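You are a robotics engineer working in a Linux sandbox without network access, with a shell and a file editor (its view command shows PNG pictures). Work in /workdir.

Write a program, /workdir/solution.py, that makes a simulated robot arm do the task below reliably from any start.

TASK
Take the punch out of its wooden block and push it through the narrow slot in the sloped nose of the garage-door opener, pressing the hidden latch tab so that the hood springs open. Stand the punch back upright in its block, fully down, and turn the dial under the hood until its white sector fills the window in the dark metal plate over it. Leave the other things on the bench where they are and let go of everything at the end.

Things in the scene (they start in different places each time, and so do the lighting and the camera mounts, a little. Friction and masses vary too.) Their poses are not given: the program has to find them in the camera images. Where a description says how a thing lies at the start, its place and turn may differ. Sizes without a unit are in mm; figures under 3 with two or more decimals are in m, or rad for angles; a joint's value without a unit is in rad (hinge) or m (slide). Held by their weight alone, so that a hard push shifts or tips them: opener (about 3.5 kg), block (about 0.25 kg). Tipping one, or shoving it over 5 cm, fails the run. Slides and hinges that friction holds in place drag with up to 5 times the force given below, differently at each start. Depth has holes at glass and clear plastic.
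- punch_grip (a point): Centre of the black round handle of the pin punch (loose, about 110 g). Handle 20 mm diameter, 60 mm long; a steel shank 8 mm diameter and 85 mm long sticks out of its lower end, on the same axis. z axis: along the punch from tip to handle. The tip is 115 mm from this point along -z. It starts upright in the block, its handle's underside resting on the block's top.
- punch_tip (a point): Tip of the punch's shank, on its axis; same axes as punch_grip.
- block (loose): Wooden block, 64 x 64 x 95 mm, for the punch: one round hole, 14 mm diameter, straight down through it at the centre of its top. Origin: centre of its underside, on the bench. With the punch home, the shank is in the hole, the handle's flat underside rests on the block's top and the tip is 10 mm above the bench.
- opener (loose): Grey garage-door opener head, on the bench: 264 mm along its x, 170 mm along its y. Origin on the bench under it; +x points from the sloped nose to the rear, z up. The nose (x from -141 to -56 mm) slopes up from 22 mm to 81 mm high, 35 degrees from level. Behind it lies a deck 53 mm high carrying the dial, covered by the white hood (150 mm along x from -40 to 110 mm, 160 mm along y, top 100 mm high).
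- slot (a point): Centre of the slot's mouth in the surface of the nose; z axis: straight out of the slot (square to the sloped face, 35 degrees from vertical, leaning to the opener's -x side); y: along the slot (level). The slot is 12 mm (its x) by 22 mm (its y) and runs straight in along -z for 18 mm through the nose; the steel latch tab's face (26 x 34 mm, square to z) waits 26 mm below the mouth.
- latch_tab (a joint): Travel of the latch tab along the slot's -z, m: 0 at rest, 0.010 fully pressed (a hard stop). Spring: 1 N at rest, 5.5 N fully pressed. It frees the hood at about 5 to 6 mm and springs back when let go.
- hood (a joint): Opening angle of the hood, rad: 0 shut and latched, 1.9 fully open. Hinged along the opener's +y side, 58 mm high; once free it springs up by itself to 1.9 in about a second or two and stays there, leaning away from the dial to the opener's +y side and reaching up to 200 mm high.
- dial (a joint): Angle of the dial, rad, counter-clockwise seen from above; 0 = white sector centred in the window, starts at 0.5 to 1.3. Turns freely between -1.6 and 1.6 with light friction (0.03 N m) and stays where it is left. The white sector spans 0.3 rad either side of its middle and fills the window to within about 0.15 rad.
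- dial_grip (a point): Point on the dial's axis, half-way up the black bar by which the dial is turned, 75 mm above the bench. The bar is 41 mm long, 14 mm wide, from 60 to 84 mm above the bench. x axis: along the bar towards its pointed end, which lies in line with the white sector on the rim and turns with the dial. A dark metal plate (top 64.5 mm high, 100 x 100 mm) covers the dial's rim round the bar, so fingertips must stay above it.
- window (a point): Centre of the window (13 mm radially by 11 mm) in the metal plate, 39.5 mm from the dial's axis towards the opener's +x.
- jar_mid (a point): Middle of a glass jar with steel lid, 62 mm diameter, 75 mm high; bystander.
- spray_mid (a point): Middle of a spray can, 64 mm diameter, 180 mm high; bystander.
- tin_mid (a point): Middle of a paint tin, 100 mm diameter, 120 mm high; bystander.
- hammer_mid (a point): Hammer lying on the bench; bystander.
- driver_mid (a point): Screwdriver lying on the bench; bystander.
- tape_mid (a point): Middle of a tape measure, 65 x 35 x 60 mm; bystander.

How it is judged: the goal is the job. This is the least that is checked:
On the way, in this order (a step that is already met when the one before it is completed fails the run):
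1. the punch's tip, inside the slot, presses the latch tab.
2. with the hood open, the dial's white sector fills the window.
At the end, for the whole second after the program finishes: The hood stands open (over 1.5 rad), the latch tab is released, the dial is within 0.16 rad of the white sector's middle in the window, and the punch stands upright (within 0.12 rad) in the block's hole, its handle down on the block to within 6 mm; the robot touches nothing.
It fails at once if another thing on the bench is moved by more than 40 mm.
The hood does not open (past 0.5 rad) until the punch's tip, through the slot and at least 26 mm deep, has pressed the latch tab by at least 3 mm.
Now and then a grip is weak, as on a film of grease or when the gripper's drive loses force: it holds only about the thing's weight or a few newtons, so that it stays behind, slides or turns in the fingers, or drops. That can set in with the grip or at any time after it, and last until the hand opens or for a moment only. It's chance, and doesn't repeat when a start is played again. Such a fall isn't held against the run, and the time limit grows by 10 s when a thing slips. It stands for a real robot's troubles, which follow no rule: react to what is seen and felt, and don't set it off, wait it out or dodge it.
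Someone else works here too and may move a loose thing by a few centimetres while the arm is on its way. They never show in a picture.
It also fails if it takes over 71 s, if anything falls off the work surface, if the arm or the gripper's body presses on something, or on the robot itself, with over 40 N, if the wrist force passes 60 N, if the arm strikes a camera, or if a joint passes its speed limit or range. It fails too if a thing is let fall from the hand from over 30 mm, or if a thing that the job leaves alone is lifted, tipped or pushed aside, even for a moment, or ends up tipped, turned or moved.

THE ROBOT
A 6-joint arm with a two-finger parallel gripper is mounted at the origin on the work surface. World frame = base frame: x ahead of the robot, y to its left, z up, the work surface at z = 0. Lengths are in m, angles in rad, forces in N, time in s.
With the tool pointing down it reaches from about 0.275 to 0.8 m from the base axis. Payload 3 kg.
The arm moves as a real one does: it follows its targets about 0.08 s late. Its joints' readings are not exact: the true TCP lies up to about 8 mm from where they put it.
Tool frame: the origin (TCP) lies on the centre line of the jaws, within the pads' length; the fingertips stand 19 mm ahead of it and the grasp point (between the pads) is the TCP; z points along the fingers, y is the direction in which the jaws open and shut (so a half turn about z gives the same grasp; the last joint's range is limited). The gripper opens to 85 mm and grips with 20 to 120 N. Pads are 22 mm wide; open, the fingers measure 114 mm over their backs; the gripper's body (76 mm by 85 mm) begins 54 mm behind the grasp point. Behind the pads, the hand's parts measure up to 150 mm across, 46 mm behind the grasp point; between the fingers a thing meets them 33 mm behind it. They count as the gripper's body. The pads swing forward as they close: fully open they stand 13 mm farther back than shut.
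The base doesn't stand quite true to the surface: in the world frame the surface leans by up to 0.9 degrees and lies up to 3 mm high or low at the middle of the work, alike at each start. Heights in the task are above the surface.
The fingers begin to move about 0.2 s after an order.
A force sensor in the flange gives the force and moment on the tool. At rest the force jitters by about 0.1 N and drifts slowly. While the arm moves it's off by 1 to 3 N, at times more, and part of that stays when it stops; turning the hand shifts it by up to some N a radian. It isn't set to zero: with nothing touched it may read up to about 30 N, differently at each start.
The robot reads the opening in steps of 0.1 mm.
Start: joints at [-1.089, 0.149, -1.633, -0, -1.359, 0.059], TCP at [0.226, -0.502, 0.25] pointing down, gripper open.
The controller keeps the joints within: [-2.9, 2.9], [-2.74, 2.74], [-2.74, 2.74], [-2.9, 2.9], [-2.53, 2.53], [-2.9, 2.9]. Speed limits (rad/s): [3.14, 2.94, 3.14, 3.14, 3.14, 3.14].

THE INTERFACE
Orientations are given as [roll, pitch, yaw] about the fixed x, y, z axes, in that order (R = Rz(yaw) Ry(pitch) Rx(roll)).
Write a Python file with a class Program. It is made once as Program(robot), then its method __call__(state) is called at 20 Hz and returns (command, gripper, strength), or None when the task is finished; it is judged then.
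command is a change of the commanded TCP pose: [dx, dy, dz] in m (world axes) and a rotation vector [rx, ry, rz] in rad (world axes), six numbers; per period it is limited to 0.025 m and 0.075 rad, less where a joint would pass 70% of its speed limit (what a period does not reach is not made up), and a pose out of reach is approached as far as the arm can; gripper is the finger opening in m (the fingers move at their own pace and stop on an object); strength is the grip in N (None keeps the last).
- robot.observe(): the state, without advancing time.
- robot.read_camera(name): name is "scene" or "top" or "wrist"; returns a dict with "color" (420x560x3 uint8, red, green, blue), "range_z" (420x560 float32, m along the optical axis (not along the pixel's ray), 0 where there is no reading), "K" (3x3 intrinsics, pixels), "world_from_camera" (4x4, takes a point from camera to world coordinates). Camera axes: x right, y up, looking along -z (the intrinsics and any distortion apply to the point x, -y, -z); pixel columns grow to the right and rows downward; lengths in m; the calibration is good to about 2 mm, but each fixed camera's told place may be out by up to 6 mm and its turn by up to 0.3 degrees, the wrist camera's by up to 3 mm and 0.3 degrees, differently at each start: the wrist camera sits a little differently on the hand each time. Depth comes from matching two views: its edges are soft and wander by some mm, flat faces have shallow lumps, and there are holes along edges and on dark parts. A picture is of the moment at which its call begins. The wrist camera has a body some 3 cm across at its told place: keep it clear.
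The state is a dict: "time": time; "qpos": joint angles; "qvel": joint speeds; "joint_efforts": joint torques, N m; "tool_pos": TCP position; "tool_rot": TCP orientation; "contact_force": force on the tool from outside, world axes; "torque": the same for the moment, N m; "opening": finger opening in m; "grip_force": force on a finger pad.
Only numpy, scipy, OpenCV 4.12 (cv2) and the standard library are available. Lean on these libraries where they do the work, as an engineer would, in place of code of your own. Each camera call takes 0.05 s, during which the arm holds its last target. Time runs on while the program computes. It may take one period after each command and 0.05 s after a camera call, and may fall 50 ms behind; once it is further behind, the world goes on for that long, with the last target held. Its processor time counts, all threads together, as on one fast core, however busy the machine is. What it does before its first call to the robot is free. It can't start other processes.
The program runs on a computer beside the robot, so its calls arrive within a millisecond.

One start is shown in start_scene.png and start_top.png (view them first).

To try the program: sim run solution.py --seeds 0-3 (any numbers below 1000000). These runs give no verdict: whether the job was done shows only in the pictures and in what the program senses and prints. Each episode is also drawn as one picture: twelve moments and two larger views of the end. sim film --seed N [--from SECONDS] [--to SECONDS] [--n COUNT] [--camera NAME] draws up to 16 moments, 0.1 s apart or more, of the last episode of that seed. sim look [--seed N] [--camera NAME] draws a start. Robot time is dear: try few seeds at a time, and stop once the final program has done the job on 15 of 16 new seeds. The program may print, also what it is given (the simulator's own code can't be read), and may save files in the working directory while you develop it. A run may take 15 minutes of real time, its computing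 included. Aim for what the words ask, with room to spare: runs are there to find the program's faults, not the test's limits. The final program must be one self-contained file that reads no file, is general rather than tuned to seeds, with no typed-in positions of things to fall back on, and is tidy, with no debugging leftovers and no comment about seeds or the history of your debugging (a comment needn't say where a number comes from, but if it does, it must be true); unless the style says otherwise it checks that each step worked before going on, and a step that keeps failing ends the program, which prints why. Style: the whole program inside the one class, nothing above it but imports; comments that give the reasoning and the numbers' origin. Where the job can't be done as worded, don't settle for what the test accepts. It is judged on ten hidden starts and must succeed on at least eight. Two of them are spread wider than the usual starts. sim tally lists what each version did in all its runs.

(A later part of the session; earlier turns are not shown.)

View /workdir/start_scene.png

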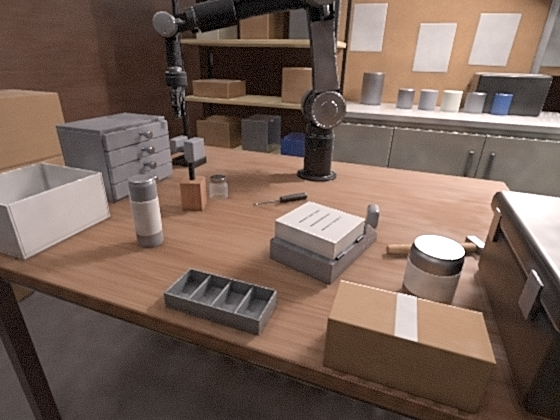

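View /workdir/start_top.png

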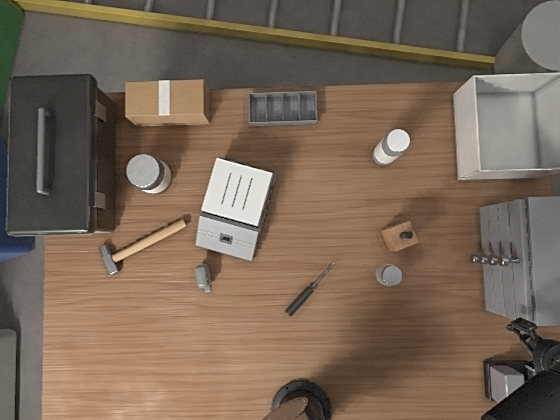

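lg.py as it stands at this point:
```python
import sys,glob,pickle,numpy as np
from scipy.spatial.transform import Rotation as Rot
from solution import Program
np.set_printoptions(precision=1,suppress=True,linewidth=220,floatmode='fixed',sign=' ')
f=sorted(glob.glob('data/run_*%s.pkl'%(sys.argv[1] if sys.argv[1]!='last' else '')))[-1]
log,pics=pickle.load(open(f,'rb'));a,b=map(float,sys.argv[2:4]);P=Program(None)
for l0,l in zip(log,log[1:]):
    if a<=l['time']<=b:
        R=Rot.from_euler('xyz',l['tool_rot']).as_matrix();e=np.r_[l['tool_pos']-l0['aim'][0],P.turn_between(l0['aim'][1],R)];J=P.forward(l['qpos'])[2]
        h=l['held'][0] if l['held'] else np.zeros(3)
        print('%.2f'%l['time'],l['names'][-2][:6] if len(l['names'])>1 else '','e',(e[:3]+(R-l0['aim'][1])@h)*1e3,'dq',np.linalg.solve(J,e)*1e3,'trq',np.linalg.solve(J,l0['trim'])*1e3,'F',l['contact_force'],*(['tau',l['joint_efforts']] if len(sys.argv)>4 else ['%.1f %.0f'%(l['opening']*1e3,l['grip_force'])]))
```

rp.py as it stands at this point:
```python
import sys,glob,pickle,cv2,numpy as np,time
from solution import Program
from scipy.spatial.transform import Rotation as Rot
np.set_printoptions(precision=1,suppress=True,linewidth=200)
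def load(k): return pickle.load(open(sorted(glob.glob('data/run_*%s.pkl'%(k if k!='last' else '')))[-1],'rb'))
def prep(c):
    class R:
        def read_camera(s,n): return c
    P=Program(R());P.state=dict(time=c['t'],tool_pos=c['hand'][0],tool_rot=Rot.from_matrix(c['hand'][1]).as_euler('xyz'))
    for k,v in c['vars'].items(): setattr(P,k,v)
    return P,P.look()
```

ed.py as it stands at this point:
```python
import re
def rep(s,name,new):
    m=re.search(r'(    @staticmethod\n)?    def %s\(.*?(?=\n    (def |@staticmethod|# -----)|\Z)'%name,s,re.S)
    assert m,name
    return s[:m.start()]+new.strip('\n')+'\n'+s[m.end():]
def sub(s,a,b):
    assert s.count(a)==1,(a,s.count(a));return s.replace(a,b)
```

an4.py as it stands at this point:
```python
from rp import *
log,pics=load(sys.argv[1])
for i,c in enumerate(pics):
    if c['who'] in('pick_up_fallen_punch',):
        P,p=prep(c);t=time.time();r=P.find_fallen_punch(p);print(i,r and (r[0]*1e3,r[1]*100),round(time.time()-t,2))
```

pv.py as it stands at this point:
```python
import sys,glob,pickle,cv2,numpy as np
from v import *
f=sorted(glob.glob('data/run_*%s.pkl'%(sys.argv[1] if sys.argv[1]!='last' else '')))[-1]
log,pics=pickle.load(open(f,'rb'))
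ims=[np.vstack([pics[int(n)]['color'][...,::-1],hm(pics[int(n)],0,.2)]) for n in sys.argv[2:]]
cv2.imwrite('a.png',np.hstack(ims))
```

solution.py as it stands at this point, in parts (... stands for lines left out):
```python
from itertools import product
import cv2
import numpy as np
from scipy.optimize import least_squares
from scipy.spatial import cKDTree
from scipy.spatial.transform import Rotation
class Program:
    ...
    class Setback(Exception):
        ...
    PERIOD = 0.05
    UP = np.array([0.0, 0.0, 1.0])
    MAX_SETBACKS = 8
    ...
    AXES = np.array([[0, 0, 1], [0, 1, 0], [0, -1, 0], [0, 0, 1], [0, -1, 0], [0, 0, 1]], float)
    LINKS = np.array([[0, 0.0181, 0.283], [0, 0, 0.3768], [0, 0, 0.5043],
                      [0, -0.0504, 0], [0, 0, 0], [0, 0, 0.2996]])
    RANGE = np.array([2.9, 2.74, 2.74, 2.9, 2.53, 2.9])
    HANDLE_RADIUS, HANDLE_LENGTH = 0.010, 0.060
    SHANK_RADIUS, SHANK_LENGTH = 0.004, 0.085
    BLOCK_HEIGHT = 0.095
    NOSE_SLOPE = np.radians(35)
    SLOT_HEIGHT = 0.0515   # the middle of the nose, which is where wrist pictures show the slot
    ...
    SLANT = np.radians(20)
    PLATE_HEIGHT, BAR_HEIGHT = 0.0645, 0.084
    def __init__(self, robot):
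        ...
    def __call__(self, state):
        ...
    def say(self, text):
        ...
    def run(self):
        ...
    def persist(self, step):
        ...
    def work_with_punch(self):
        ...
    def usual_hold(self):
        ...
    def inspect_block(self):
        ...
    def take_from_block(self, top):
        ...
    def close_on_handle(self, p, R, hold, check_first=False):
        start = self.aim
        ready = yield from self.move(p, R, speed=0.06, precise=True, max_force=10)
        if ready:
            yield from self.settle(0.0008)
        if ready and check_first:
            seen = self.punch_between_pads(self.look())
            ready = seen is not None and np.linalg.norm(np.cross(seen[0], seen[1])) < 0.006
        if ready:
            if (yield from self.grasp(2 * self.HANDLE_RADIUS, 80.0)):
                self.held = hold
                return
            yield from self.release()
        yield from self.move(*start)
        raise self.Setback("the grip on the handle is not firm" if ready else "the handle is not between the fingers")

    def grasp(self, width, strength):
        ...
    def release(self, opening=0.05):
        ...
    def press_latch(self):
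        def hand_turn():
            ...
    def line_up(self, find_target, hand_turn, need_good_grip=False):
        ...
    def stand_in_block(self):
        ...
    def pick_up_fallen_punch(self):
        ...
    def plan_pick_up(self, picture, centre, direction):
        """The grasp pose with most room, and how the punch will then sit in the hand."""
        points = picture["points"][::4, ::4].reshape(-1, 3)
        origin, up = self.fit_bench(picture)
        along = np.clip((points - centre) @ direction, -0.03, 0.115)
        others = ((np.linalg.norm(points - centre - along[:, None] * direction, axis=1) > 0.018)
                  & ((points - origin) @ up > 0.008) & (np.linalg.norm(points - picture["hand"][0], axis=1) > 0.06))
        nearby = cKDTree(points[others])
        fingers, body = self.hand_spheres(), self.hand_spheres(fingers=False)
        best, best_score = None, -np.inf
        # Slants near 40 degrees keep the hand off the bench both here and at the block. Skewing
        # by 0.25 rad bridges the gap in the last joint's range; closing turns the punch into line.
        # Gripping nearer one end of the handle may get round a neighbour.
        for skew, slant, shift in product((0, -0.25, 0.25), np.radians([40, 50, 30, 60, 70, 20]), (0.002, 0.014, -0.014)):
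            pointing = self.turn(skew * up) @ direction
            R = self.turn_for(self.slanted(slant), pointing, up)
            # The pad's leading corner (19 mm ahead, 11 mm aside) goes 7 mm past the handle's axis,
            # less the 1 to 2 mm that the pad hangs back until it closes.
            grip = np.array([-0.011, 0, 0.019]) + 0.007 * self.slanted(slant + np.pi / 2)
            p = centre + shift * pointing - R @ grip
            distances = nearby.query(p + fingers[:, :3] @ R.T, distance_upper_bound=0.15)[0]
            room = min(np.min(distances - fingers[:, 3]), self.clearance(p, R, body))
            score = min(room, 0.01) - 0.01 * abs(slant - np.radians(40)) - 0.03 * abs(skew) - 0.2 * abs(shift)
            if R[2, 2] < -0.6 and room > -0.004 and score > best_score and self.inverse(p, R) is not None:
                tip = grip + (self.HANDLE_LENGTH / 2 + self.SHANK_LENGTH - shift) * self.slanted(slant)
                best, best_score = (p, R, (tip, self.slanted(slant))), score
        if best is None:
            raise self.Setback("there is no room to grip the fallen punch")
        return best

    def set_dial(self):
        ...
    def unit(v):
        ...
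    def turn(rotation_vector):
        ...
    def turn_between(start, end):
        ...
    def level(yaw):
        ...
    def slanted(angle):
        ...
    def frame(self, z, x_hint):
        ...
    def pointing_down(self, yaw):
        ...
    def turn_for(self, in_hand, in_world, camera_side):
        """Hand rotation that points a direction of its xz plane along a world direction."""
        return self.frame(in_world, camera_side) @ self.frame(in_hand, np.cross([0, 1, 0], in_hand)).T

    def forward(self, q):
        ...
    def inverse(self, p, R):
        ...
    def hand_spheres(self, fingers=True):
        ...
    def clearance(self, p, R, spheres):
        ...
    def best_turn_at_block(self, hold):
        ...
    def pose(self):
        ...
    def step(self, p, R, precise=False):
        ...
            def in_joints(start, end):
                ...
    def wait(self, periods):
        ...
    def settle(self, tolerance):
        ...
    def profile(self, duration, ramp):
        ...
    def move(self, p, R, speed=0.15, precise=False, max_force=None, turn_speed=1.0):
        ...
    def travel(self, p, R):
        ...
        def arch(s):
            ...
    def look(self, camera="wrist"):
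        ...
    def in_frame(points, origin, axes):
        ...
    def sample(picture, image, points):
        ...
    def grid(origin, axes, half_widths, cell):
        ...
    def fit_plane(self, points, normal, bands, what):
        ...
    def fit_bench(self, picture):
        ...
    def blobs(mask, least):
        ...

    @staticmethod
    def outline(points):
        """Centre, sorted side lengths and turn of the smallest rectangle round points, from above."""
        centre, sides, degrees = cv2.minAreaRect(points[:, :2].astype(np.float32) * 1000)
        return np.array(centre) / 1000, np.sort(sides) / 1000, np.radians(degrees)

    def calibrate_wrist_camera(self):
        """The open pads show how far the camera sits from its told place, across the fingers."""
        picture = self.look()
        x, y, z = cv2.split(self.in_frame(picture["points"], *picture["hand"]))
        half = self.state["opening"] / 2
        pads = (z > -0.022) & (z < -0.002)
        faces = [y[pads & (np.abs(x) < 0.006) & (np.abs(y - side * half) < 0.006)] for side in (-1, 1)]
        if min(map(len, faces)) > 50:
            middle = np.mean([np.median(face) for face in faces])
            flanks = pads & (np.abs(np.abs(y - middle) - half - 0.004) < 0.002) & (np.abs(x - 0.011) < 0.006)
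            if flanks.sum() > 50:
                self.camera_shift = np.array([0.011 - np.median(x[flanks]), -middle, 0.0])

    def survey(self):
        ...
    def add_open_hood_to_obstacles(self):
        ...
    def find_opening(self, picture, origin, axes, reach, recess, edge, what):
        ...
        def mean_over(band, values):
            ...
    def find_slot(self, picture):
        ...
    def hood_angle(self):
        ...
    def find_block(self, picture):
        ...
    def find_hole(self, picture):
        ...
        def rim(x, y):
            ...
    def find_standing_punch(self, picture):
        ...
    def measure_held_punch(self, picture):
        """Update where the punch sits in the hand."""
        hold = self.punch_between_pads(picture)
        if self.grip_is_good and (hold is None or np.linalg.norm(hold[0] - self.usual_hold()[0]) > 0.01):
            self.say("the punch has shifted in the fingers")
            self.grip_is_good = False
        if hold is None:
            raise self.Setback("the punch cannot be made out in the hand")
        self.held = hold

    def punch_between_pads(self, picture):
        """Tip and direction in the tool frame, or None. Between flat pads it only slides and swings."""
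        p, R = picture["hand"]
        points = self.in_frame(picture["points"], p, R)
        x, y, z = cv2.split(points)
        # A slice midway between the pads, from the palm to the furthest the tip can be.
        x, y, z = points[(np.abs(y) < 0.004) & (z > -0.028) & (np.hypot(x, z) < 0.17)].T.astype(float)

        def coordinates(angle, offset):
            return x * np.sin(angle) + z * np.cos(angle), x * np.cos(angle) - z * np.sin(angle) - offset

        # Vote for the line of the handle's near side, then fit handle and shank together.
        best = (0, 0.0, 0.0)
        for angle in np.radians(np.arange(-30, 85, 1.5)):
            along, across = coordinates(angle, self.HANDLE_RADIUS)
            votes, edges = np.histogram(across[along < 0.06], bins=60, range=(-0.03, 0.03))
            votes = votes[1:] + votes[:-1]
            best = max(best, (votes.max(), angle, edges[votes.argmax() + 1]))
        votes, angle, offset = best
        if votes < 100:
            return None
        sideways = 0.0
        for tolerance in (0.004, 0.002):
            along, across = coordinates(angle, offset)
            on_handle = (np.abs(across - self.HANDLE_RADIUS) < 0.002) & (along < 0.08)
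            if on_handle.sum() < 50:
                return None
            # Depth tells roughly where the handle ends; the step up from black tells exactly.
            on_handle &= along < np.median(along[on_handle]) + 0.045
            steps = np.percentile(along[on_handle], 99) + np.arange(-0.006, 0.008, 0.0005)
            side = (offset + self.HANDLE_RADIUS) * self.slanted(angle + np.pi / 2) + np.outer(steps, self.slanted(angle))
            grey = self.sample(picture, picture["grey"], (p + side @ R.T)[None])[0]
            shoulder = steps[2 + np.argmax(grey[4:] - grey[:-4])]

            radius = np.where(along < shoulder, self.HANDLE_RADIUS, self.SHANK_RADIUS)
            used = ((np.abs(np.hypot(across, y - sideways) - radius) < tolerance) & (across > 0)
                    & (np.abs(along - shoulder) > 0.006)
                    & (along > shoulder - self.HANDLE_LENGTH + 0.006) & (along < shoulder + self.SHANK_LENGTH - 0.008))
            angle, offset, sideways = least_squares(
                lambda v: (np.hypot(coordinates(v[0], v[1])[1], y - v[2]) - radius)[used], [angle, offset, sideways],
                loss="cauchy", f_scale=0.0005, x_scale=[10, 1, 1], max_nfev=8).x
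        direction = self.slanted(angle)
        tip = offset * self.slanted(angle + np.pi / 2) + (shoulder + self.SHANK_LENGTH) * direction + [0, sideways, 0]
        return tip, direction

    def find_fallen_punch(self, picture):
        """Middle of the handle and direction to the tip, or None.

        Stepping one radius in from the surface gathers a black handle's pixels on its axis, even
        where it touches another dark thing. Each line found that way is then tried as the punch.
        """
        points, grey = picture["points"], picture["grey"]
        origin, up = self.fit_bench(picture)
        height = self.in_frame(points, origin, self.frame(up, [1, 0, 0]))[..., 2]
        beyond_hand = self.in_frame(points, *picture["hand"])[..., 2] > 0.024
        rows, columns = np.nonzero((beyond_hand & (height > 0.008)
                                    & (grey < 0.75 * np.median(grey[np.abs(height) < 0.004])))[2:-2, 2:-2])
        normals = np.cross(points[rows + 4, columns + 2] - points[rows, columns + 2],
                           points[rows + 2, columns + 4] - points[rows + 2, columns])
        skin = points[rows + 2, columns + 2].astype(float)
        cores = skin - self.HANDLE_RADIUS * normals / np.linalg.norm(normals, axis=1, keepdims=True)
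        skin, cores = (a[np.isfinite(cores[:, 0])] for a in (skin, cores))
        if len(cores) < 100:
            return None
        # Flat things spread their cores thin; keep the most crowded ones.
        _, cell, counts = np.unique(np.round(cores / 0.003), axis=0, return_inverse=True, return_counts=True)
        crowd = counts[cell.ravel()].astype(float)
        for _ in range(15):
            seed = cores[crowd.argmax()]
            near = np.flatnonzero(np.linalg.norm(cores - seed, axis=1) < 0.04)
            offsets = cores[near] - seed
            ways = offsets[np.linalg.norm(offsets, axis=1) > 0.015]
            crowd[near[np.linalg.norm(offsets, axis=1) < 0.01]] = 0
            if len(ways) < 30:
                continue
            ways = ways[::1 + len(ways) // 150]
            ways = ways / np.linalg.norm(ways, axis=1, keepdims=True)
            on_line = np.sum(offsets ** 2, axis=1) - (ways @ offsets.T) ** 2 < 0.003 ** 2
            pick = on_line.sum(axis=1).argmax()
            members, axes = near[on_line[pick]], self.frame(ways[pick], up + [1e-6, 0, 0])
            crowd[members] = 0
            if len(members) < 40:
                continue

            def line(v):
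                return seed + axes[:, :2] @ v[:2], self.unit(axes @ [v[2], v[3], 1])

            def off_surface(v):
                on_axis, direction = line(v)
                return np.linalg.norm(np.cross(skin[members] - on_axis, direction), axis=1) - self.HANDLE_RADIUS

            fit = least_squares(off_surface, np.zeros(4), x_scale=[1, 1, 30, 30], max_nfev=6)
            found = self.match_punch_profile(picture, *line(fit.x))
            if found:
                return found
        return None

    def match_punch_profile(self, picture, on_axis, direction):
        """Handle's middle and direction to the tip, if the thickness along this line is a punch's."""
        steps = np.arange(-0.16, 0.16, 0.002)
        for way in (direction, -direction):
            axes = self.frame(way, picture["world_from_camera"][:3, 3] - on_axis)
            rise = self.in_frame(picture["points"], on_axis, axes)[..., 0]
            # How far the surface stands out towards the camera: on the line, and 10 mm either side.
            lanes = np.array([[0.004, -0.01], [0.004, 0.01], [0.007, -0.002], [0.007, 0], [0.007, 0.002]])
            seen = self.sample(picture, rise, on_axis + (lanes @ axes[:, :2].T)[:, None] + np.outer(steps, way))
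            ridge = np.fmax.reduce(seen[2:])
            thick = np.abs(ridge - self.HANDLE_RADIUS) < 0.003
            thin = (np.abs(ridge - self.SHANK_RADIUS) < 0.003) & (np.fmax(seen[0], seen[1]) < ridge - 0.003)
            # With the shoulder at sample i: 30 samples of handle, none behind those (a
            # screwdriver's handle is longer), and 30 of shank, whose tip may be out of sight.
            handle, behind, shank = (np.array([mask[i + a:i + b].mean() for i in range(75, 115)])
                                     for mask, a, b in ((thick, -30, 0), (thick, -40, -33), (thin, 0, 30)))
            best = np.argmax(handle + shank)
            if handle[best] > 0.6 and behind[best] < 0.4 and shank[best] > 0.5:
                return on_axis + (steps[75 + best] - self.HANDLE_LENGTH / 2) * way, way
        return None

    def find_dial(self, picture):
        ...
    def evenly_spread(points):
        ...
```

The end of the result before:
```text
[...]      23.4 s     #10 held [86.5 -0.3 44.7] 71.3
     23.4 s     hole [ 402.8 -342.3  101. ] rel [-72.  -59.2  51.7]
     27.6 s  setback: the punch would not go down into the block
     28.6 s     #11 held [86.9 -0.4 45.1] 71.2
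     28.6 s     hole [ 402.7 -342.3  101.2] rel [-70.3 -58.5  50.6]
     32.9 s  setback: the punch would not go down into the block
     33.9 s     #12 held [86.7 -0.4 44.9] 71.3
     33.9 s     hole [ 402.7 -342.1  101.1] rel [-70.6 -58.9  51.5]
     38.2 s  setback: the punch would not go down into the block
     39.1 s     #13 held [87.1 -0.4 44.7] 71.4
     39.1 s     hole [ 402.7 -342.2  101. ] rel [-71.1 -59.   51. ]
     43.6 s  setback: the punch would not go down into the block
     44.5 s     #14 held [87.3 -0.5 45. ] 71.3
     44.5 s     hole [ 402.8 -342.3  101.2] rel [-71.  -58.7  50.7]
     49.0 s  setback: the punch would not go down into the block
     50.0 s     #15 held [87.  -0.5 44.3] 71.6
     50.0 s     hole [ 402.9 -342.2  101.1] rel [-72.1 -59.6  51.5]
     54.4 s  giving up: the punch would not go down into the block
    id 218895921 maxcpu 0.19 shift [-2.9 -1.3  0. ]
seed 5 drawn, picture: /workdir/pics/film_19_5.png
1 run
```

```bash
cd /workdir; python3 pv.py last 7 9 10; python3 lg.py last 18 22 | sed 's/dq.*F/F/' | awk 'NR%2'; python3 lg.py last 12.5 14.3 | sed 's/dq.*F/F/' | awk 'NR%2'
```

View /workdir/a.png

View /workdir/pics/film_19_5.png

```text
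18.05 move e [ 0.7  0.0  1.4] F [  0.9 -13.3  -3.6] 17.0 76
18.15 move e [-1.0 -1.7  1.5] F [  0.3 -14.0  -3.8] 17.0 76
18.25 move e [-5.4 -6.5  2.3] F [  0.0 -14.5  -3.4] 17.0 76
18.35 move e [-8.2 -8.6  0.1] F [ -0.6 -13.6  -3.4] 17.0 76
18.45 move e [-7.6 -7.3 -0.8] F [  0.3 -14.5  -3.9] 17.0 76
18.55 move e [-6.4 -6.0  0.2] F [  0.6 -13.7  -4.3] 17.0 76
18.65 move e [-5.6 -5.6  0.8] F [ -0.4 -14.3  -3.8] 17.0 76
18.75 move e [-5.2 -5.2  1.0] F [  0.4 -14.4  -4.0] 17.0 76
18.85 move e [-5.0 -5.0  1.0] F [  0.2 -13.7  -3.7] 17.0 76
18.95 move e [-5.0 -5.0  0.9] F [  0.1 -13.4  -3.8] 17.0 76
19.05 move e [-4.4 -4.4  0.9] F [ -0.3 -13.8  -3.9] 17.0 76
19.15 move e [-2.1 -2.2  0.8] F [ -0.1 -13.4  -3.8] 17.0 76
19.25 move e [ 0.1 -0.1  0.8] F [  0.2 -13.6  -3.4] 17.0 76
19.35 move e [ 0.4  0.1  1.2] F [  0.5 -13.7  -3.5] 17.0 76
19.45 move e [ 0.5  0.2  3.3] F [  0.2 -13.8  -3.0] 17.0 76
19.55 move e [ 0.9 -0.4  5.9] F [  0.8 -14.1  -2.9] 17.0 76
19.65 move e [ 1.1 -0.3  5.8] F [  0.3 -13.1  -3.3] 17.0 76
19.75 move e [ 0.9  0.2  4.1] F [  1.0 -13.9  -3.1] 17.0 76
19.85 move e [ 0.3  0.0  3.2] F [  0.4 -13.7  -3.2] 17.0 76
19.95 move e [ 0.0  0.3  1.5] F [  0.4 -14.3  -3.8] 17.0 76
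20.05 settle e [ 0.2  0.2  0.2] F [  0.1 -13.8  -3.5] 17.0 76
20.15 move e [-0.3  0.2 -0.3] F [  0.1 -13.5  -3.2] 17.0 76
20.25 move e [-0.3  0.1  0.8] F [  0.3 -13.6  -3.0] 17.0 76
20.35 move e [-0.2  0.0  2.1] F [  0.4 -14.0  -3.0] 17.0 76
20.45 move e [ 0.2 -0.8  1.6] F [  0.4 -13.8  -3.3] 17.0 76
20.55 move e [ 0.1 -0.3  2.0] F [  0.5 -13.8  -3.1] 17.0 76
20.65 move e [ 0.2 -0.4  2.1] F [  0.6 -14.5  -3.4] 17.0 76
20.75 move e [ 0.2 -0.2  1.7] F [  0.4 -14.5  -3.1] 17.0 76
20.85 move e [-0.2  0.0  1.7] F [  0.5 -14.0  -2.7] 17.0 76
20.95 move e [-0.2 -0.2  1.6] F [  0.6 -14.1  -3.0] 17.0 76
21.05 move e [-0.0 -0.3  1.8] F [  0.4 -13.9  -2.8] 17.0 76
21.15 move e [-0.0 -0.2  1.8] F [  0.8 -14.5  -2.7] 17.0 76
21.25 move e [-0.0  0.1  1.6] F [  0.9 -14.0  -2.3] 17.0 76
21.35 wait e [ 0.2  0.2  2.2] F [  1.0 -14.8  13.8] 17.0 76
21.45 move e [ 0.1  0.1 -0.4] F [  1.5 -16.3  21.6] 17.0 76
21.55 move e [-0.0  0.2 -2.2] F [  1.8 -16.8  21.5] 17.0 76
21.65 move e [-0.2 -0.0 -6.3] F [  0.2 -13.7  -3.8] 17.0 76
21.75 move e [-0.5 -0.1 -9.7] F [  0.6 -14.5  -4.3] 17.0 76
21.85 move e [-1.2  1.4 -7.2] F [  0.8 -13.5  -3.8] 17.0 76
21.95 move e [ 0.1 -0.0 -4.7] F [  1.0 -15.0  -3.7] 17.0 76
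12.50 move e [ 0.5  9.8  1.0] F [ 2.4 -7.5 -3.1] 33.9 0
12.60 move e [ 0.4  8.0  0.2] F [ 2.4 -7.8 -2.7] 33.9 0
12.70 move e [ 0.3  4.4 -1.0] F [ 2.2 -8.2 -3.1] 33.9 0
12.80 move e [ 0.0  2.1 -1.8] F [ 2.3 -8.0 -2.3] 33.9 0
12.90 move e [-0.3  1.7 -1.6] F [ 2.0 -7.2 -2.9] 33.9 0
13.00 move e [ 0.4  1.1  0.7] F [ 2.2 -8.0 -2.9] 33.9 0
13.10 move e [ 0.8  0.7  4.8] F [ 1.5 -7.5 -3.2] 33.9 0
13.20 move e [ 1.1  1.0  6.1] F [ 2.6 -7.1 -3.7] 33.9 0
13.30 move e [ 0.8  0.1  5.3] F [ 2.2 -7.7 -2.7] 33.9 0
13.40 move e [ 0.3  0.2  4.0] F [ 1.8 -7.7 -2.5] 33.9 0
13.50 move e [ 0.1 -0.1  1.8] F [ 2.1 -8.1 -2.8] 33.9 0
13.60 move e [-0.2 -0.1 -0.0] F [ 2.2 -7.7 -2.7] 33.9 0
13.70 settle e [-0.2 -0.1 -0.1] F [ 2.6 -7.9 -2.7] 33.9 0
13.80 wait e [-0.2 -0.1 -0.1] F [ 2.4 -8.0 -2.5] 33.9 0
13.90 wait e [ 0.0 -0.0 -0.1] F [ 2.5 -8.1 -2.6] 33.9 0
14.00 wait e [ 0.0 -0.0 -0.1] F [ 2.4 -8.3 -2.2] 33.9 0
14.10 wait e [ 0.0 -0.0 -0.1] F [ 2.4 -8.1 -0.2] 20.8 8
14.20 wait e [ 0.3 -0.2  0.2] F [ 1.5 -5.3  9.1] 17.0 76
14.30 move e [ 0.4 -0.2  0.0] F [ 1.5 -5.4  9.4] 17.0 76
```

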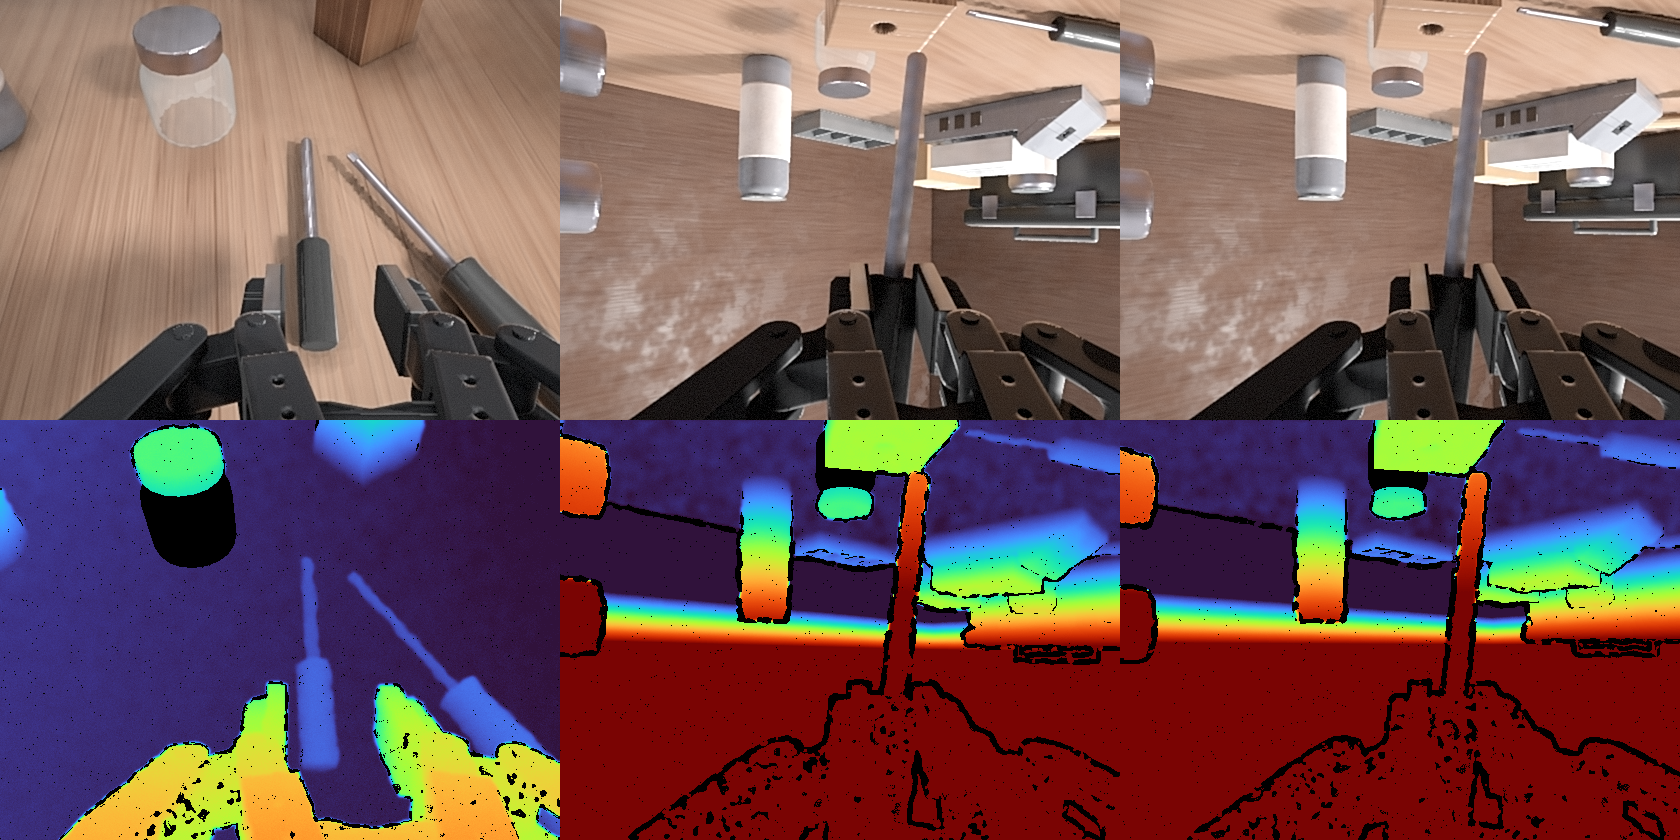

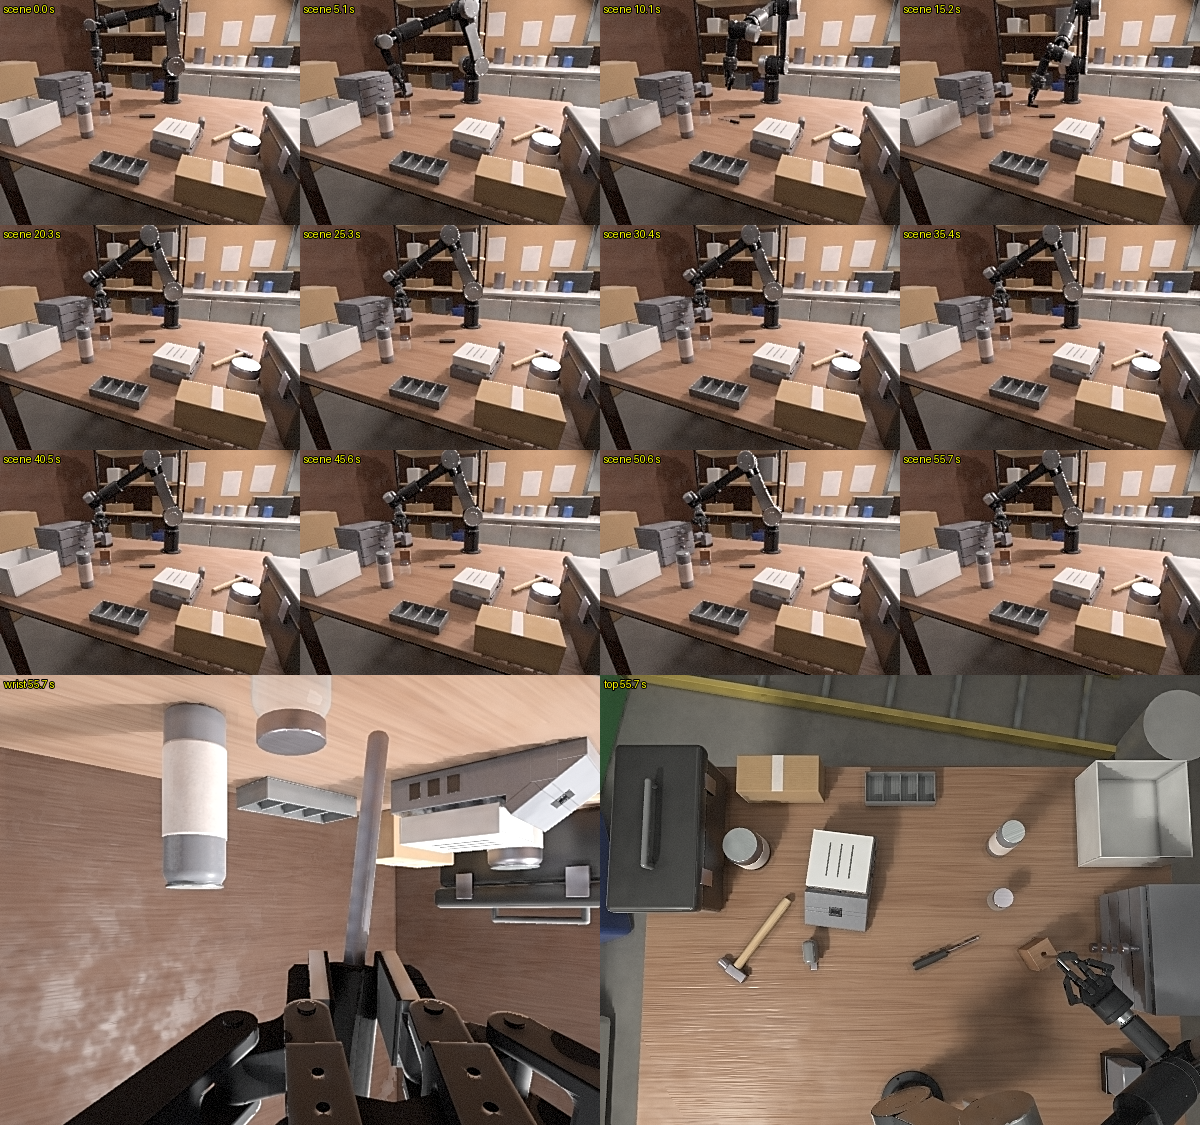

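```bash
cd /workdir; cat > an5.py <<'E'
from rp import *
import solution,re
src=open('solution.py').read().replace("            if R[2, 2] < -0.6 and room","            if abs(skew)+abs(shift)<.003 or score>best_score: print(skew,round(np.degrees(slant)),shift,(distances - fingers[:, 3])*1e3,round(self.clearance(p,R,body)*1e3),self.inverse(p,R))\n            if R[2, 2] < -0.6 and room")
ns={};exec(src,ns);import rp;rp.Program=ns['Program']
log,pics=load(sys.argv[1])
P0,_=prep(pics[1]);P0.aim=pics[1]['hand'];P0.survey()
for i in map(int,sys.argv[2:]):
    P,p=prep(pics[i]);P.obstacles=P0.obstacles;P.jaws=.034;r=P.find_fallen_punch(p);print(i)
    try: print(P.plan_pick_up(p,*r)[2])
    except Exception as e: print(e)
E
python3 an5.py last 6 7
```

```text
6
0 40 0.002 [ 26.5 109.   66.6  67.6  65.7   inf 102.1  81.1  86.9  35.6  45.4] 28 [ 0.3  0.6 -1.9 -0.9 -1.3  2.6]
0 50 0.002 [ 27.1 107.8  68.   91.6   inf   inf  83.8  79.3  86.4  35.3  43.9] 29 [ 0.2  0.5 -2.  -0.8 -1.1  2.4]
0 30 0.002 [ 24.6 110.   64.8  39.6  26.8  51.  115.8  81.3  87.6  36.   46.1] 2 [ 0.4  0.7 -1.9 -0.9 -1.4  2.6]
0 60 0.002 [ 28.1 106.8  65.5  74.1  86.9   inf  72.1  77.5  85.8  35.1  42.7] 31 [ 0.2  0.4 -2.  -0.7 -1.   2.3]
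0 70 0.002 [ 27.5 106.1  56.5  59.7  47.9  22.5  71.8  75.8  85.3  35.1  41.8] 33 [ 0.1  0.3 -2.  -0.5 -0.9  2.1]
0 20 0.002 [ 23.8 110.9  63.2  16.3 -11.5  24.  116.   81.6  88.3  36.5  47.1] -35 [ 0.4  0.8 -1.8 -1.  -1.5  2.7]
(array([0.1, 0. , 0.1]), array([0.6, 0. , 0.8]))
7
0 40 0.002 [-13.4 -12.   -0.2  -6.8  39.8   inf   9.3   0.3   3.3   2.7  -1.7] 26 [ 0.3  0.6 -1.9 -0.9 -1.2  2.6]
0 40 0.014 [-13.2 -12.7   1.9 -17.   28.3   inf  18.5  -2.8   8.6   0.3  -5.3] 24 [ 0.3  0.6 -2.  -0.9 -1.2  2.6]
0 40 -0.014 [ -6.  -12.4   1.5   7.8  55.3   inf  -1.    9.3   8.8  -1.1  -0.7] 32 [ 0.3  0.6 -1.9 -0.8 -1.2  2.6]
0 50 0.002 [-10.6 -11.9  -4.  -32.5  25.3   inf  35.7  -1.1   5.4   2.5  -3.9] 28 [ 0.2  0.5 -2.  -0.8 -1.1  2.4]
0 50 0.014 [ -4.6  -5.5   1.5 -41.4  16.6   inf  45.9  -4.3  13.3   0.6  -6.1] 27 [ 0.2  0.4 -2.  -0.8 -1.1  2.4]
0 50 -0.014 [-13.3  -6.5  -7.1 -17.4  37.9   inf  23.1   8.3   5.4   0.6   1.8] 32 [ 0.3  0.5 -2.  -0.8 -1.1  2.4]
0 30 0.002 [ -7.4  -5.3   0.2  20.7  62.5   inf -16.5   2.1   4.5   0.5  -6.6] 9 [ 0.4  0.7 -1.9 -0.9 -1.4  2.7]
0 30 0.014 [-14.5 -13.9  -4.9  11.4  50.6   inf  -9.2  -2.2   6.2   0.5   0.2] 12 [ 0.3  0.7 -1.9 -1.  -1.3  2.6]
0 30 -0.014 [ -3.6 -18.7  10.1  34.   78.4   inf -10.4   9.6   6.4  -2.2  -5.1] 6 [ 0.4  0.7 -1.9 -0.9 -1.4  2.7]
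0 60 0.002 [ -2.4  -4.5  -2.5 -31.6  24.    inf  61.8  -1.9   9.7   2.1  -9.4] 30 [ 0.2  0.4 -2.  -0.6 -1.   2.3]
0 60 0.014 [ -0.3   4.6   5.9 -24.2  20.9   inf  72.7  -5.2  15.1   1.4  -2.3] 29 [ 0.1  0.4 -2.  -0.7 -1.   2.3]
0 60 -0.014 [-12.4  -8.8 -11.8 -33.   30.5   inf  47.8   7.5   4.    0.1   3. ] 32 [ 0.2  0.4 -2.  -0.6 -1.   2.3]
0 70 0.002 [ 2.6  5.2  7.6 -6.3 36.5  inf 87.4 -2.  15.1  0.6 -5.1] 31 [ 0.1  0.3 -2.  -0.5 -0.9  2.1]
0 70 0.014 [ 5.9 15.4 17.9  2.7 39.   inf 97.7 -5.3 16.6  2.6  1.9] 31 [ 0.   0.3 -2.  -0.5 -0.9  2. ]
0 70 -0.014 [ -4.2  -5.1  -5.  -16.8  35.6   inf  72.5   5.1   5.3  -0.4  -2. ] 32 [ 0.1  0.3 -2.  -0.5 -0.9  2.1]
0 20 0.002 [-4.8 -6.5 -3.3 43.8 88.6  inf -3.1  4.   8.3 -1.6 -5.6] -27 [ 0.4  0.8 -1.8 -1.  -1.5  2.7]
0 20 0.014 [ -7.  -11.3 -12.   34.4  77.2   inf -14.2  -2.6   6.9   1.1  -4.9] -28 [ 0.4  0.8 -1.8 -1.  -1.5  2.7]
0 20 -0.014 [ -2.8 -10.8  10.1  57.2   inf   inf  12.5   9.6   4.2  -1.9  -3.5] -25 [ 0.4  0.8 -1.8 -1.  -1.5  2.7]
-0.25 40 0.002 [ -5.  -17.6 -11.8 -11.3  36.8   inf  13.5  -1.7   1.5   0.9   0.6] 31 [ 0.3  0.7 -1.8 -0.7 -1.4  2.6]
-0.25 40 0.014 [ -5.3  -5.7  -6.7 -21.7  25.4   inf  22.2  -5.3  10.7   0.8  -1.4] 34 [ 0.2  0.6 -1.8 -0.7 -1.3  2.6]
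-0.25 40 -0.014 [ -7.1 -16.3 -13.4   3.6  52.3   inf   4.6   4.2  -2.   -1.    5.3] 27 [ 0.3  0.7 -1.8 -0.7 -1.4  2.6]
-0.25 50 0.002 [ -5.4  -7.2  -9.6 -37.   23.    inf  39.4  -0.9   6.9   1.8   2.5] 38 [ 0.2  0.5 -1.9 -0.6 -1.2  2.5]
-0.25 50 0.014 [ -5.4   4.4  -2.4 -48.5  14.6  69.6  49.6  -4.6  12.9  -0.9  -7.3] 33 [ 0.2  0.5 -1.9 -0.6 -1.2  2.5]
-0.25 50 -0.014 [ -1.2 -18.7 -17.7 -21.3  35.5   inf  26.8   3.9  -3.3  -0.7   7.3] 47 [ 0.2  0.6 -1.8 -0.6 -1.2  2.5]
-0.25 30 0.002 [-15.1 -16.3 -15.5  10.5  57.5   inf  -8.3  -1.8  -0.8   0.4   0.6] -15 [ 0.3  0.8 -1.7 -0.8 -1.5  2.7]
-0.25 30 0.014 [ -8.3 -13.2 -16.9   0.4  46.    inf  -4.   -5.2   7.8   2.7  -1.8] -16 [ 0.3  0.8 -1.7 -0.8 -1.5  2.7]
-0.25 30 -0.014 [-8.4 -6.2 -8.  24.9 73.   inf -6.9  3.9  2.7 -0.1  3.1] -16 [ 0.3  0.8 -1.7 -0.8 -1.5  2.7]
-0.25 60 0.002 [ -4.8   4.3  -4.  -32.1  23.1   inf  65.7  -2.6  13.3   2.9  -4. ] 36 [ 0.1  0.4 -1.9 -0.5 -1.1  2.4]
-0.25 60 0.014 [ -0.4  15.    4.8 -24.5  20.3   inf  76.7  -3.2  15.9  -2.3  -6. ] 33 [ 0.1  0.4 -1.9 -0.5 -1.1  2.4]
-0.25 60 -0.014 [ -2.2  -9.3 -14.3 -35.3  29.1   inf  51.5   1.6   0.2   0.7   6. ] 43 [ 0.2  0.5 -1.9 -0.5 -1.1  2.4]
-0.25 70 0.002 [ 1.  15.7  7.8 -5.9 36.2  inf 91.6 -5.  16.2  2.6 -8.3] 35 [ 0.1  0.4 -2.  -0.4 -1.   2.2]
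-0.25 70 0.014 [  2.7  23.9  18.3   3.6  38.9   inf 103.1  -1.4  17.4  -3.2  -2.9] 32 [ 0.   0.3 -2.  -0.4 -1.   2.2]
0.25 70 0.014 [ 9.7  5.4 16.2  2.4 38.8  inf 90.4 -3.1 15.6  9.7  7.9] 34 [ 0.   0.3 -2.1 -0.5 -0.8  1.8]
(array([0.1, 0. , 0. ]), array([0.9, 0. , 0.3]))
```

```bash
cd /workdir; cat > e5.py <<'E'
from ed import *
s=open('solution.py').read()
s=rep(s,'punch_between_pads','''
    def punch_between_pads(self, picture):
        """The punch's tip and its direction from handle to tip, in the tool frame, or None."""
        p, R = picture["hand"]
        points = self.in_frame(picture["points"], p, R)
        x, y, z = cv2.split(points)
        # A wedge that starts midway between the pads, from the palm to the furthest the tip can be.
        reach = np.hypot(x, z)
        x, y, z = points[(np.abs(y) < np.maximum(0.004, 0.3 * (reach - 0.03))) & (z > -0.028) & (reach < 0.17)].T

        def coordinates(angle, offset, sideways=0.0, lean=0.0):
            """The points along the punch's axis, across it towards the camera, and beside it."""
            along = x * np.sin(angle) + z * np.cos(angle)
            return along, x * np.cos(angle) - z * np.sin(angle) - offset, y - sideways - lean * along

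        # Vote for the line of the handle's near side, then fit handle and shank together.
        best = (0, 0.0, 0.0)
        for angle in np.radians(np.arange(-30, 85, 1.5)):
            along, across, _ = coordinates(angle, self.HANDLE_RADIUS)
            votes, edges = np.histogram(across[(along < 0.06) & (np.abs(y) < 0.004)], bins=60, range=(-0.03, 0.03))
            votes = votes[1:] + votes[:-1]
            best = max(best, (votes.max(), angle, edges[votes.argmax() + 1]))
        line = np.array([*best[1:], 0.0, 0.0])
        for first, tolerance in ((True, 0.004), (False, 0.002)):
            along, across, beside = coordinates(*line)
            on_handle = (np.abs(across - self.HANDLE_RADIUS) < 0.002) & (np.abs(beside) < 0.004) & (along < 0.08)
            if on_handle.sum() < 100:
                return None
            origin = line[1] * self.slanted(line[0] + np.pi / 2) + [0, line[2], 0]
            direction = self.slanted(line[0]) + [0, line[3], 0]
            # Depth tells roughly where the handle ends; the step up from black tells exactly.
            on_handle &= along < np.median(along[on_handle]) + 0.045
            steps = np.percentile(along[on_handle], 99) + np.arange(-0.006, 0.008, 0.0005)
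            side = origin + self.HANDLE_RADIUS * self.slanted(line[0] + np.pi / 2) + np.outer(steps, direction)
            grey = self.sample(picture, picture["grey"], (p + side @ R.T)[None])[0]
            shoulder = steps[2 + np.argmax(grey[4:] - grey[:-4])]

            # Held by the pads' corners only, the punch can also lean towards one pad.
            on_shank = (np.abs(across - 0.003) < 0.004) & (np.abs(along - shoulder - 0.045) < 0.03)
            if first and on_shank.sum() > 30:
                line[3] = np.median(y[on_shank] / along[on_shank])
                beside = coordinates(*line)[2]
            radius = np.where(along < shoulder, self.HANDLE_RADIUS, self.SHANK_RADIUS)
            used = ((np.abs(np.hypot(across, beside) - radius) < tolerance) & (across > 0)
                    & (np.abs(along - shoulder) > 0.006) & (along > shoulder - self.HANDLE_LENGTH + 0.006)
                    & (along < shoulder + self.SHANK_LENGTH - 0.008))
            line = least_squares(lambda v: (np.hypot(*coordinates(*v)[1:]) - radius)[used], line,
                                 loss="cauchy", f_scale=0.0005, x_scale=[10, 1, 1, 10], max_nfev=8).x
        origin = line[1] * self.slanted(line[0] + np.pi / 2) + [0, line[2], 0]
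        direction = self.slanted(line[0]) + [0, line[3], 0]
        return origin + shoulder * direction + self.SHANK_LENGTH * self.unit(direction), self.unit(direction)
''')
s=sub(s,'''        points = picture["points"][::4, ::4].reshape(-1, 3)
        origin, up = self.fit_bench(picture)
        along''','''        points = picture["points"][::4, ::4][self.clear_of_hand(picture)[::4, ::4]]
        origin, up = self.fit_bench(picture)
        along''')
s=sub(s,"""
                  & ((points - origin) @ up > 0.008) & (np.linalg.norm(points - picture["hand"][0], axis=1) > 0.06))""","""
                  & ((points - origin) @ up > 0.008))""")
s=sub(s,'''        beyond_hand = self.in_frame(points, *picture["hand"])[..., 2] > 0.024
''','')
s=sub(s,"np.nonzero((beyond_hand & ","np.nonzero((self.clear_of_hand(picture) & ")
s=sub(s,"    def calibrate_wrist_camera",'''    def clear_of_hand(self, picture):
        """Pixels that have depth and are neither on the hand nor on the soft edge round it."""
        ahead = self.in_frame(picture["points"], *picture["hand"])[..., 2]
        return np.isfinite(ahead) & (cv2.dilate((ahead < 0.022).astype(np.uint8), np.ones((13, 13))) == 0)

    def calibrate_wrist_camera''')
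s=sub(s,"""            rise = self.in_frame(picture["points"], on_axis, axes)[..., 0]
""","""            rise = self.in_frame(picture["points"], on_axis, axes)[..., 0].copy()
            rise[[0, -1]] = rise[:, [0, -1]] = np.nan   # nothing is known beyond the picture's edge
""")
s=sub(s,"""            # With the shoulder at sample i: 30 samples of handle, none behind those (a
            # screwdriver's handle is longer), and 30 of shank, whose tip may be out of sight.
""","""            other = (np.abs(ridge - 0.011) > 0.005) & (ridge < 0.05)
            # With the shoulder at sample i: 30 samples of handle, something else in plain view
            # behind them (a screwdriver's handle is longer), and the first 30 of the shank.
""")
s=sub(s,"(thick, -40, -33)","(other, -40, -33)")
s=sub(s,"behind[best] < 0.4","behind[best] > 0.55")
s=sub(s,"[40, 50, 30, 60, 70, 20]","[40, 50, 30, 60, 20]")
s=sub(s,'''that points a direction of its xz plane along a world direction.''','''that points a direction in the hand along one in the world.''')
open('solution.py','w').write(s)
E
python3 e5.py; python3 an4.py 656; python3 an5.py last 7 | tail -7;  cat > an6.py <<'E'
from rp import *
for f in sorted(glob.glob('data/run_*')):
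    log,pics=pickle.load(open(f,'rb'));o=[]
    for c in pics:
        if c['vars']['held'] is not None and c['world_from_camera'][2,3]<1:
            P,p=prep(c);t=time.time();h=P.punch_between_pads(p);t=time.time()-t;o.append(np.r_[h[0],h[1][1]]*1e3)
    if '5921' in f:o=o[1:]
    print(f,len(o),np.mean(o,0),np.ptp(o,axis=0),round(t,2))
E
python3 an6.py
```

```text
6 None 0.3
7 None 0.3
8 (array([356.4,  16.2,  14.5]), array([ 77.7, -62.9,  -0.8])) 0.06
9 None 0.31
10 None 0.33
11 None 0.31
12 (array([356. ,  17.4,  13.9]), array([ 73.1, -68.3,   0.2])) 0.07
13 None 0.33
14 (array([358.4,  19.4,  15.6]), array([ 77.9, -62.6,   2.1])) 0.08
15 None 0.24
17 None 0.27
18 (array([359.5,  17.3,  14.8]), array([ 78.9, -61.3,   3.2])) 0.11
19 None 0.29
20 None 0.71
21 None 0.3
23 None 0.27
24 (array([361.6,  14.5,  14.9]), array([ 77.2, -63.6,   1.5])) 0.06
25 None 0.21
26 None 0.48
27 None 0.27
7
0 40 0.002 [ 25.3 106.9  65.7   inf   inf   inf   inf  79.6  85.3  35.2  43. ] 26 [ 0.3  0.6 -2.  -0.9 -1.2  2.6]
0 50 0.002 [ 26.4 106.1  66.8   inf   inf   inf   inf  78.   84.8  35.1  42.1] 27 [ 0.2  0.5 -2.  -0.8 -1.1  2.4]
0 30 0.002 [ 24.  107.8  65.    inf   inf   inf   inf  81.   86.   35.5  44.2] 9 [ 0.4  0.7 -1.9 -0.9 -1.4  2.7]
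0 60 0.002 [ 27.1 105.5  67.3   inf   inf   inf   inf  76.6  84.4  35.1  41.4] 30 [ 0.2  0.4 -2.  -0.6 -1.   2.3]
0 20 0.002 [ 23.6 108.9  63.2  97.4   inf   inf   inf  81.4  86.8  35.9  45.5] -26 [ 0.4  0.8 -1.8 -1.  -1.5  2.7]
(array([0.1, 0. , 0.1]), array([0.6, 0. , 0.8]))
data/run_217346132.pkl 26 [ 37.7  -0.7 113.9  -5.7] [1.1 0.9 0.6 9.6] 0.1
data/run_218121482.pkl 7 [ 39.2  -0.4 109.7  -2.6] [0.4 0.4 0.8 4.4] 0.14
data/run_218121634.pkl 6 [ 39.2  -0.2 109.7  -0.8] [0.3 0.6 0.9 5.5] 0.13
data/run_218388705.pkl 9 [ 39.   -0.2 109.6  -0.8] [0.7 0.7 0.9 8.2] 0.13
data/run_218388981.pkl 6 [ 39.3   0.3 109.8   1.2] [0.4 0.6 0.6 5.6] 0.09
data/run_218389056.pkl 6 [ 39.6  -0.3 110.   -2.2] [0.3 0.3 0.8 4.3] 0.11
data/run_218389078.pkl 6 [ 39.4  -0.8 109.8  -8.2] [0.3 0.5 0.8 2.9] 0.1
data/run_218645656.pkl 1 [ 38.4  -0.  110.7   1.5] [0. 0. 0. 0.] 0.07
data/run_218895921.pkl 8 [ 88.1  11.8  48.7 117.8] [5.  0.7 2.  3.2] 0.08
```

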